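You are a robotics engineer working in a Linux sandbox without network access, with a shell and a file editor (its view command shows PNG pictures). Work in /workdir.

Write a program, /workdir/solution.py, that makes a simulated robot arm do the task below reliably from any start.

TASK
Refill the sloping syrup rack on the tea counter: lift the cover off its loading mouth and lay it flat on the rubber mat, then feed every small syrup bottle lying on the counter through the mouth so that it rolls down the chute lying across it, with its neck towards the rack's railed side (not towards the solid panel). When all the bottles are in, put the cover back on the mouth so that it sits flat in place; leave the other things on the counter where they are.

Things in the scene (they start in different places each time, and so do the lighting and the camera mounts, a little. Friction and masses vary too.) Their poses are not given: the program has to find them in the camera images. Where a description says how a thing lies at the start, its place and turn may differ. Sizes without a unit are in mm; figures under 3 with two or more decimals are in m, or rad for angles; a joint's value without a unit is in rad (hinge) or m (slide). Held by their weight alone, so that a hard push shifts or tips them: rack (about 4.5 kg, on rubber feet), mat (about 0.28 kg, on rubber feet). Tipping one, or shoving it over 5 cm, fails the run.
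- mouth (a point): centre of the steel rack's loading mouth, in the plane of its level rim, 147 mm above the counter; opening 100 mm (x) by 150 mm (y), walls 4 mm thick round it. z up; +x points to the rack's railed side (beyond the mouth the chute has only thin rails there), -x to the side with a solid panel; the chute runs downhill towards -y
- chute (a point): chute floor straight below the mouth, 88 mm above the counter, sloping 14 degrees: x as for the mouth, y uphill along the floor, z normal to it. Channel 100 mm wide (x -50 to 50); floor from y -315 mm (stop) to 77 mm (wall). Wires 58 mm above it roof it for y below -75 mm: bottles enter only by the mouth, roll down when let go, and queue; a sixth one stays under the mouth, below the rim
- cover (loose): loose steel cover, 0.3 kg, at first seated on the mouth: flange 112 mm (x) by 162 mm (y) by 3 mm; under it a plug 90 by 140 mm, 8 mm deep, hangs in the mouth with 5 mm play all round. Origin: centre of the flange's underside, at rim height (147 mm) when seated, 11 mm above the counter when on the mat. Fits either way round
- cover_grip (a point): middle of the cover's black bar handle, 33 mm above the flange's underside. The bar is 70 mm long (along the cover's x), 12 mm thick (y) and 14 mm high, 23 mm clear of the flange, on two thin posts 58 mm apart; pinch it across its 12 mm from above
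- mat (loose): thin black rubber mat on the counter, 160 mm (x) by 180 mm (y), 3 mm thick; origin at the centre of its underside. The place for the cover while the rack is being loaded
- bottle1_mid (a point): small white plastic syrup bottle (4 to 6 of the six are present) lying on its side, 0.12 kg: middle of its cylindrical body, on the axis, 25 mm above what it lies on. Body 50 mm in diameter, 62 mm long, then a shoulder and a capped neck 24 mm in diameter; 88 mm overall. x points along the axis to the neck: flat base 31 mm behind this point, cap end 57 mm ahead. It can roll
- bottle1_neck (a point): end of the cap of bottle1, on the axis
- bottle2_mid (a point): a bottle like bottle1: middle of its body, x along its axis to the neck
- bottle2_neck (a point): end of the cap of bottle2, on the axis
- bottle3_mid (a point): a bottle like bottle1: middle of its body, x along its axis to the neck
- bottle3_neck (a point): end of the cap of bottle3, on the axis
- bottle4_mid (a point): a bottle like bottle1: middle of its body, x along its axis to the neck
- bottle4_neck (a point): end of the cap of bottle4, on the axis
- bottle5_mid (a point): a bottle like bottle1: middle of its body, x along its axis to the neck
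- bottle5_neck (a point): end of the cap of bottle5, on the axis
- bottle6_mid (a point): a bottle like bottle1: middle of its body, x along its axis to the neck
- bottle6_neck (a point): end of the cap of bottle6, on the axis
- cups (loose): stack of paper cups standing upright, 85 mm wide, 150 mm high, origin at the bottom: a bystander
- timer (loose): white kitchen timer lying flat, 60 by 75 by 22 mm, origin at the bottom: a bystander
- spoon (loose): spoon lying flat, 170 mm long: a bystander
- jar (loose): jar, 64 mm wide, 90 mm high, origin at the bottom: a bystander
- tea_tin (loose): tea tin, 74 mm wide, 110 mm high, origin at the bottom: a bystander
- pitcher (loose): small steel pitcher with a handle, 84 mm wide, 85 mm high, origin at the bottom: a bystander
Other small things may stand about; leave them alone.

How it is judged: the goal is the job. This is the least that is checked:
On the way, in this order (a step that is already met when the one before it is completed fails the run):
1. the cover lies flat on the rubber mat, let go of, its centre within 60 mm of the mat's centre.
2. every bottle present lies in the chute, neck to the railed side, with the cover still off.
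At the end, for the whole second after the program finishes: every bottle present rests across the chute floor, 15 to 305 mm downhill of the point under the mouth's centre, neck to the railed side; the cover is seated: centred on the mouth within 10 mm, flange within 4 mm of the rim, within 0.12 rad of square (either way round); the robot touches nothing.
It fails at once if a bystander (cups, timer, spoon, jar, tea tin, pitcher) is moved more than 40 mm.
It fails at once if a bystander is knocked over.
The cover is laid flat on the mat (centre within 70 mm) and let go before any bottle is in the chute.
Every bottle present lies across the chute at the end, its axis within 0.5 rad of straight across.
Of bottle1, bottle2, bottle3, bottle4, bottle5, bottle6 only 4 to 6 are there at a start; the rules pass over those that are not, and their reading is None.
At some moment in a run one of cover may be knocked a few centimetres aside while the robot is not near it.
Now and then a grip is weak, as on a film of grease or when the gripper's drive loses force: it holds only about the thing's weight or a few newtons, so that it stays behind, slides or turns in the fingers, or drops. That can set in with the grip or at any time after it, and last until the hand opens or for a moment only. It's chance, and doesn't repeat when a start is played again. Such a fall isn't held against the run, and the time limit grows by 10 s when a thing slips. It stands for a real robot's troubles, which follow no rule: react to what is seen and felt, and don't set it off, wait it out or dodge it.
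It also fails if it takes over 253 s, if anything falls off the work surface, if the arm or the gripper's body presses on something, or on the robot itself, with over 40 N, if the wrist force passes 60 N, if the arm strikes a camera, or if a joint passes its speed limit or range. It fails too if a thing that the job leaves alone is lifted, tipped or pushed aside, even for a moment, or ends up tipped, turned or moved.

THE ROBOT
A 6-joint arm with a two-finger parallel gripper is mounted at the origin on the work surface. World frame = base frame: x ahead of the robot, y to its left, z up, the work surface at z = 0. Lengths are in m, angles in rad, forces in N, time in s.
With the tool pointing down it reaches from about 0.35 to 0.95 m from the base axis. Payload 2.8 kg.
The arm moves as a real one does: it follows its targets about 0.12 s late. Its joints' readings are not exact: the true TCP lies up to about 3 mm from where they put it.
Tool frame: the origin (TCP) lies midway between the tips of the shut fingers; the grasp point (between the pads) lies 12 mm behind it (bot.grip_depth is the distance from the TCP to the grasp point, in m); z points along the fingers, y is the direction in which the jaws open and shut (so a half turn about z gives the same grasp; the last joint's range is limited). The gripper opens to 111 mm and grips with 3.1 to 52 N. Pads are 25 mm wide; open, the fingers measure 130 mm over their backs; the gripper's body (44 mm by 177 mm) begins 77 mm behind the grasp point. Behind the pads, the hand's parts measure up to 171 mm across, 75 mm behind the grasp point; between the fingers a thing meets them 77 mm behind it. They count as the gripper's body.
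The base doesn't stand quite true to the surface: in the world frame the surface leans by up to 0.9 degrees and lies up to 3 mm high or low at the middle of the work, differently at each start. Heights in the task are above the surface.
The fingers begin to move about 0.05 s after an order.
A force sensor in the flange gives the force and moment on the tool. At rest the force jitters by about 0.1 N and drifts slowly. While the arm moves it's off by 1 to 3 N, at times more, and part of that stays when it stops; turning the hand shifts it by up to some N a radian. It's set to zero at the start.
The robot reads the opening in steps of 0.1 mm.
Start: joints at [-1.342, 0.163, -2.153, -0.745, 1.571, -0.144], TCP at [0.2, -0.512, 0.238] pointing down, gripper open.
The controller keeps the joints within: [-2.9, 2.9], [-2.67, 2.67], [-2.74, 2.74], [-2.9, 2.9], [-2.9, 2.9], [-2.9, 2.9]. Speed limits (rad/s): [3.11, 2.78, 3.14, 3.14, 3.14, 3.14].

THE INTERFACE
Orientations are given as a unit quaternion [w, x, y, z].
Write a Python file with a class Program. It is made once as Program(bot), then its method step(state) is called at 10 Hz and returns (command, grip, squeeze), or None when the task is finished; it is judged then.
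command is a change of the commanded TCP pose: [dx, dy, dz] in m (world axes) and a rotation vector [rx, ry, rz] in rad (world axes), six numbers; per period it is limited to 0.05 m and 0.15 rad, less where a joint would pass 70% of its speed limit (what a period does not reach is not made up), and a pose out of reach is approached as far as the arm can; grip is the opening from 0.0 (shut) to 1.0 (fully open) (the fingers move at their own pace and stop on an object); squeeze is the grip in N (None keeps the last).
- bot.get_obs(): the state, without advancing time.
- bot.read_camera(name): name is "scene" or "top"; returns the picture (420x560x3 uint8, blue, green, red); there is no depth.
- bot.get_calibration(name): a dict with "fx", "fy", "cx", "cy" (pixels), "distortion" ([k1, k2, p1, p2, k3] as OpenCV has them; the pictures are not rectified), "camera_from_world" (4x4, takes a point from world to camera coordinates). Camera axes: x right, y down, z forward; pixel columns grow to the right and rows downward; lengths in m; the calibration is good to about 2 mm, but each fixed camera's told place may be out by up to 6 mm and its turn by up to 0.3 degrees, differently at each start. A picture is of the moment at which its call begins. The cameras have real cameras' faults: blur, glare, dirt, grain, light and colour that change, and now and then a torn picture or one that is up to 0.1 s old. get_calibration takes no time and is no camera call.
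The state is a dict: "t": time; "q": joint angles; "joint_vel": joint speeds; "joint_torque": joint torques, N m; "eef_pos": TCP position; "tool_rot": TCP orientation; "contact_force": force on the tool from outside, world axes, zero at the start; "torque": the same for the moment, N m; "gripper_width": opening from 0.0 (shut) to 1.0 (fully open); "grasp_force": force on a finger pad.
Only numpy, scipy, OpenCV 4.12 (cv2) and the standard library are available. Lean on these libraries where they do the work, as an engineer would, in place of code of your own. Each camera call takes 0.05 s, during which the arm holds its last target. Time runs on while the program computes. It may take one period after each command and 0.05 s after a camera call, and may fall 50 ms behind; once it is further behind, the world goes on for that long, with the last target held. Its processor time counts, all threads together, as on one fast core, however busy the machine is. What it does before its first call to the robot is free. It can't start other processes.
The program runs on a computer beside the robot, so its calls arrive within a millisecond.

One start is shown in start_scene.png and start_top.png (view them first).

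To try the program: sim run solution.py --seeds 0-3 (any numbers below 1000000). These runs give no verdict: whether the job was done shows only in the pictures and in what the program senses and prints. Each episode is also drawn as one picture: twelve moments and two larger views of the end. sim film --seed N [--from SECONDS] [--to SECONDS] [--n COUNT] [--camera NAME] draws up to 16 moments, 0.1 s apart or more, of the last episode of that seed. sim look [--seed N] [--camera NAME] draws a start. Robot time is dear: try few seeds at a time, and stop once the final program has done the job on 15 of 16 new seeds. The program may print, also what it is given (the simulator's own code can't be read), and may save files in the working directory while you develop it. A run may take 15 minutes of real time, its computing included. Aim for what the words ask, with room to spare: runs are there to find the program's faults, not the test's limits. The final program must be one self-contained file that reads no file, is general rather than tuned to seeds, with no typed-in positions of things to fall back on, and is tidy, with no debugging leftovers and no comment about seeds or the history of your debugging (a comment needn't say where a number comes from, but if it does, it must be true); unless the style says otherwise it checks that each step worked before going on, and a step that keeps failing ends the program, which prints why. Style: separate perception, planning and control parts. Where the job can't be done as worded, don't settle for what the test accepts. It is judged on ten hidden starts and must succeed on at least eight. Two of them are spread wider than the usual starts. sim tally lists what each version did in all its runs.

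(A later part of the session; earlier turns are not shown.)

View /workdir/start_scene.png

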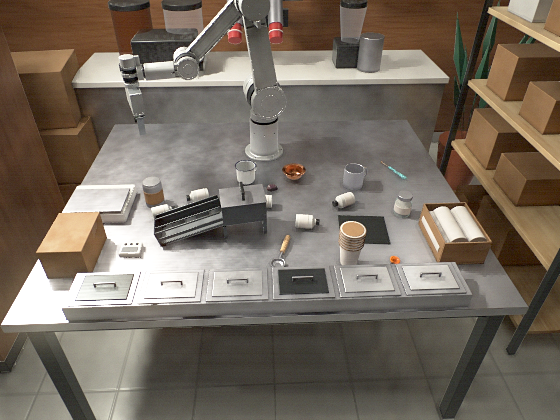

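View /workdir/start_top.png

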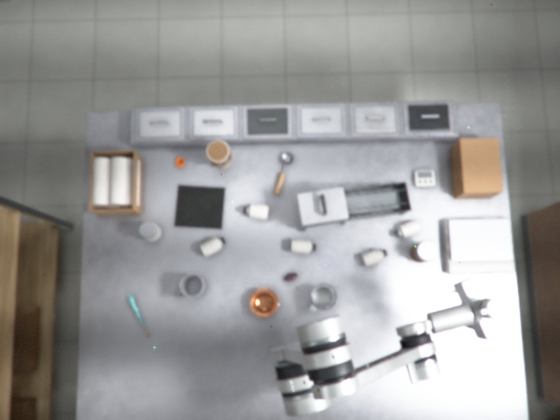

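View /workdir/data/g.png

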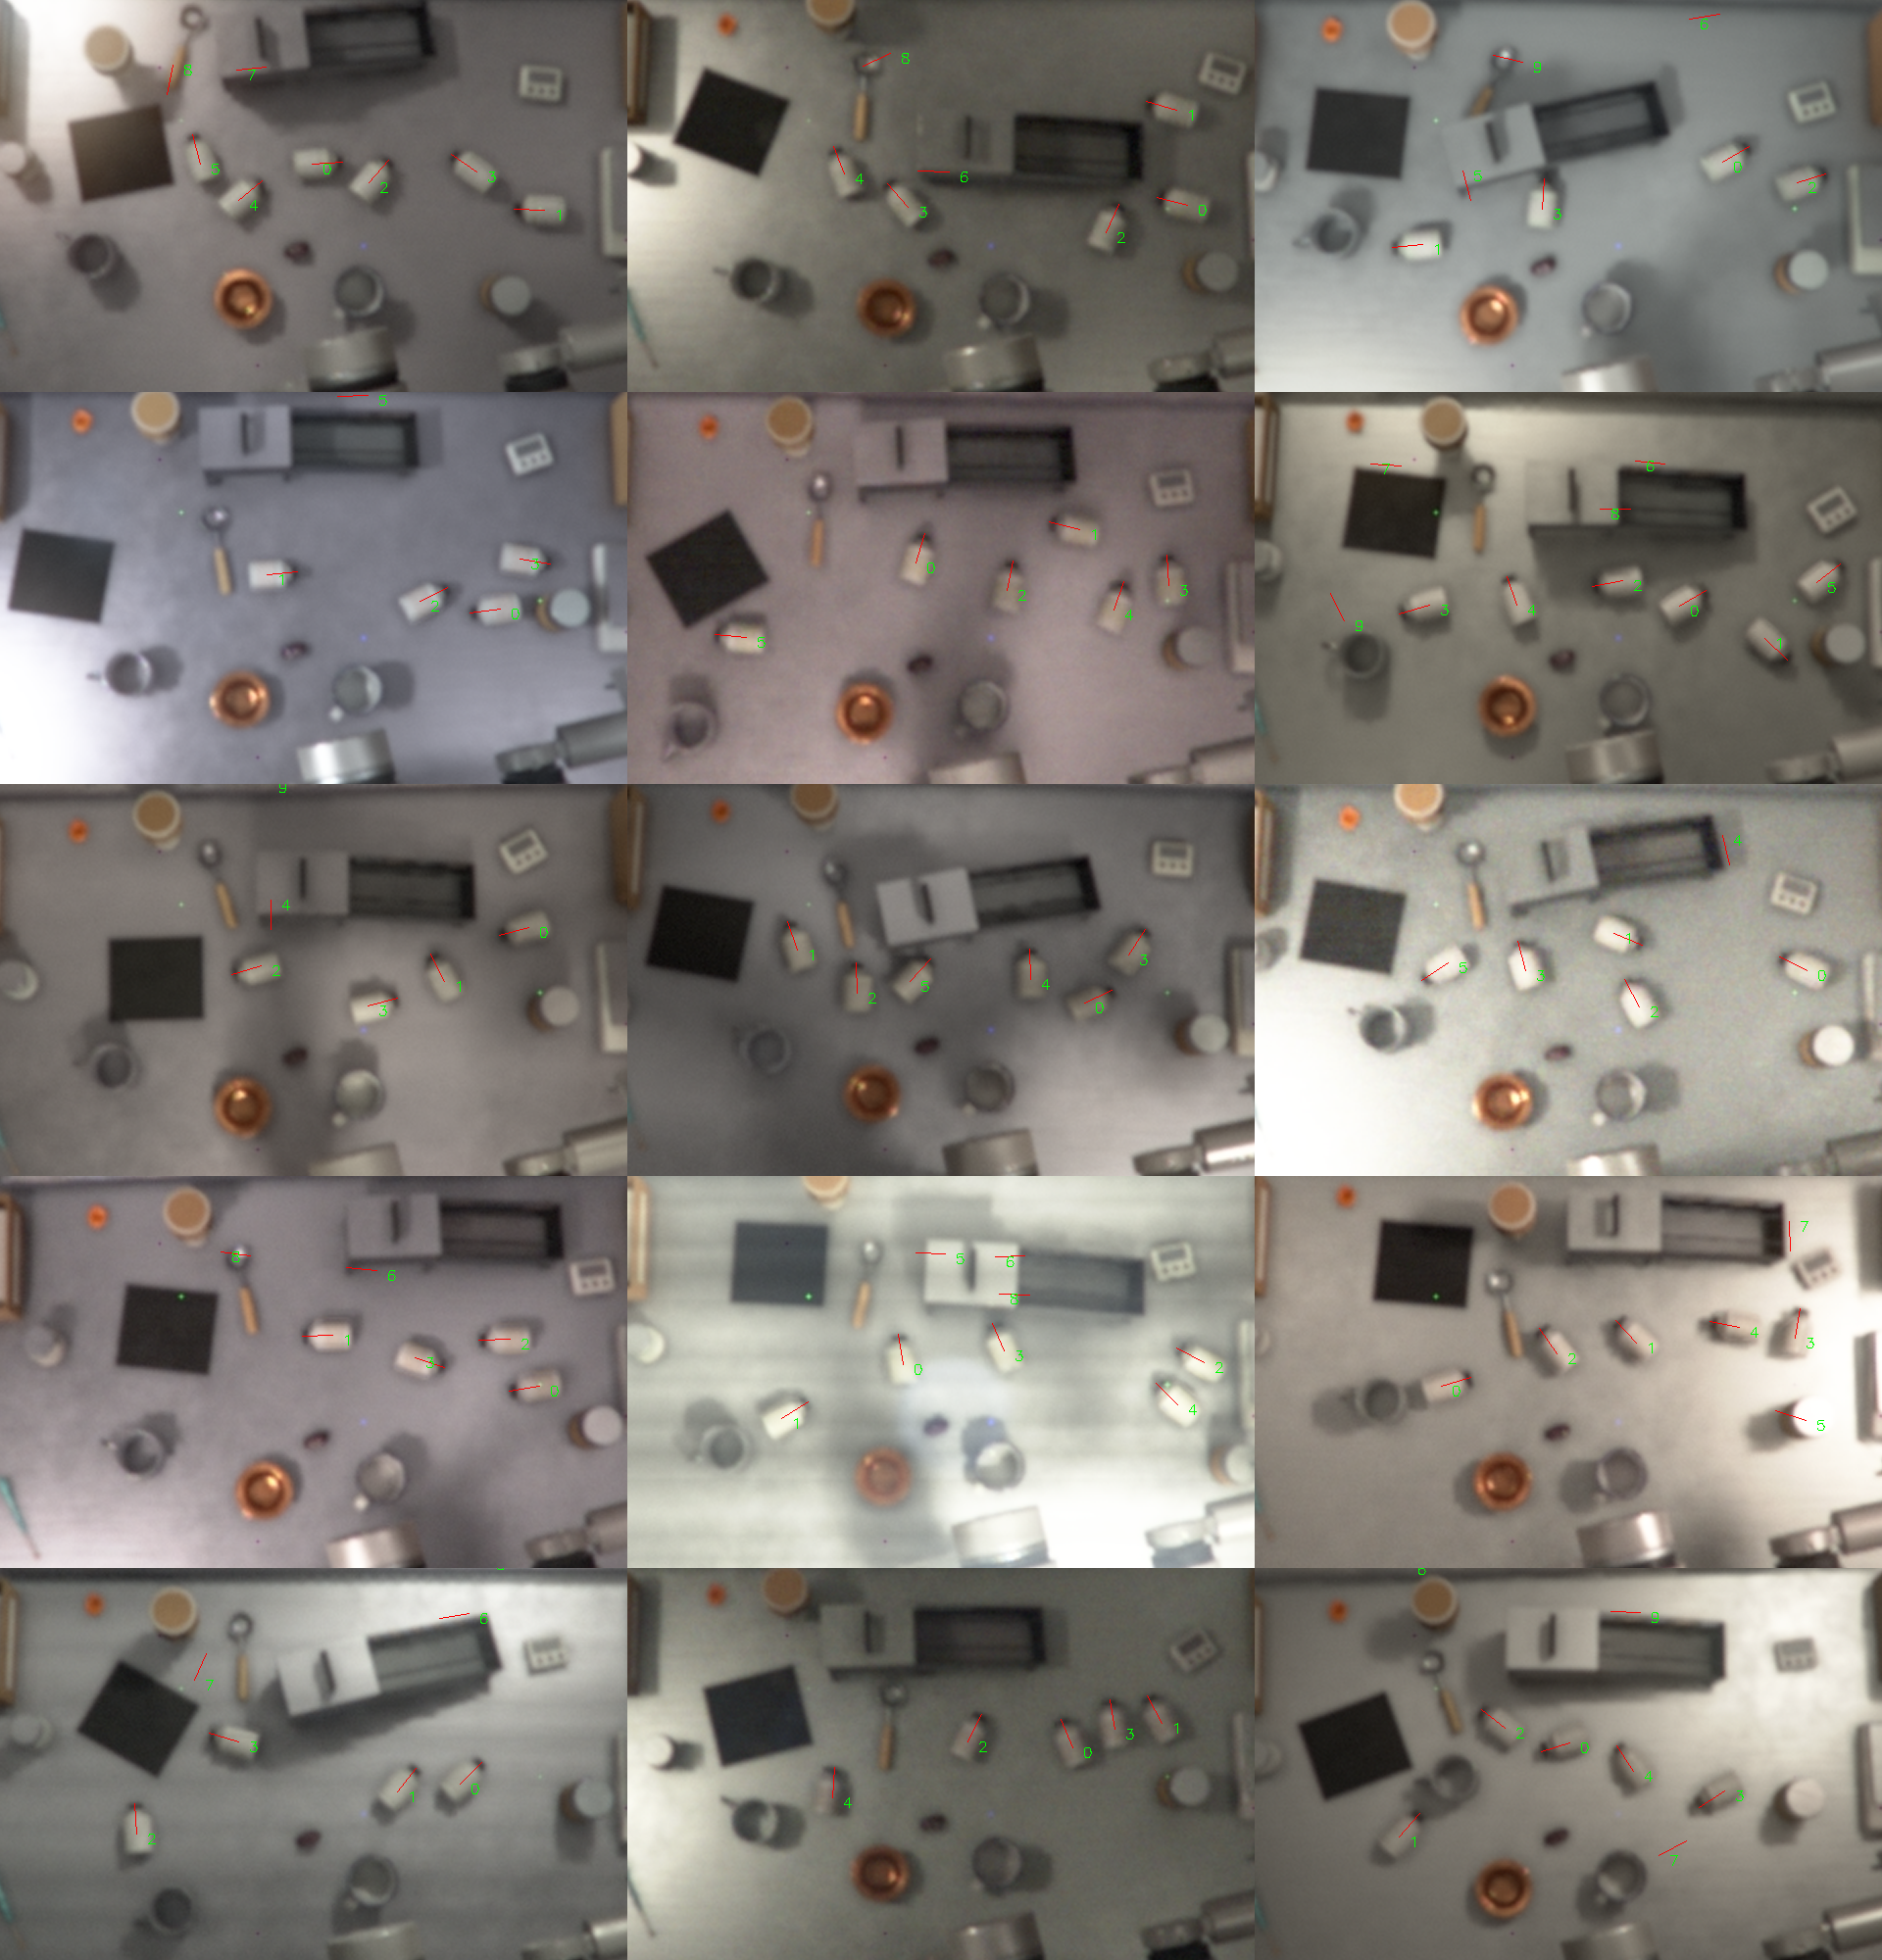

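```bash
cd /workdir; cat > fk.py <<'E'
import pickle,numpy as np
from scipy.spatial.transform import Rotation as R
np.set_printoptions(precision=4,suppress=True)
log,_,_=pickle.load(open('data/t1.pkl','rb'))
A=[];b=[];e=[]
for st,_,_ in log:
    q=st['q']; R1=R.from_euler('z',q[0]); R2=R1*R.from_euler('y',q[1]); R3=R2*R.from_euler('y',-q[2]); R4=R3*R.from_euler('y',q[3])
    T=R.from_quat(st['tool_rot'],scalar_first=True)
    A.append(np.c_[[0,0,1],R1.apply([0,1,0]),R1.apply([1,0,0]),R2.apply([0,0,1]),R3.apply([0,0,1]),R3.apply([1,0,0]),R4.apply([0,0,1]),T.apply([0,0,1])]); b.append(st['eef_pos'])
    e.append(np.r_[q[4],(R4.inv()*T).apply([0,0,1])])
A=np.vstack(A);b=np.hstack(b);x,*r=np.linalg.lstsq(A,b,rcond=None);print(x,np.abs(A@x-b).max(),r[-1]);print(np.array(e)[::30])
E
python3 fk.py; sim film --seed 2 --from 0 --to 20 --n 4; sim film --seed 2 --camera xx
```

View /workdir/pics/film_17_2.png

```text
[ 0.2974  0.0791 -0.      0.4162  0.3506  0.      0.2192  0.2319] 1.3322676295501878e-15 [28.9237 25.2294 14.6969  5.029   3.3876  1.4581  0.029   0.0276]
[[ 1.5708  1.     -0.     -0.    ]
 [ 1.5708  1.      0.      0.    ]
 [ 1.5708  1.     -0.     -0.    ]
 [ 1.5708  1.      0.      0.    ]
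 [ 1.5725  1.      0.0017 -0.    ]
 [ 1.5707  1.     -0.0001 -0.    ]
 [ 1.5707  1.     -0.0001  0.    ]
 [ 1.5707  1.     -0.0001  0.    ]]
picture: /workdir/pics/part_0_2.png
refused: cameras: scene, top
```

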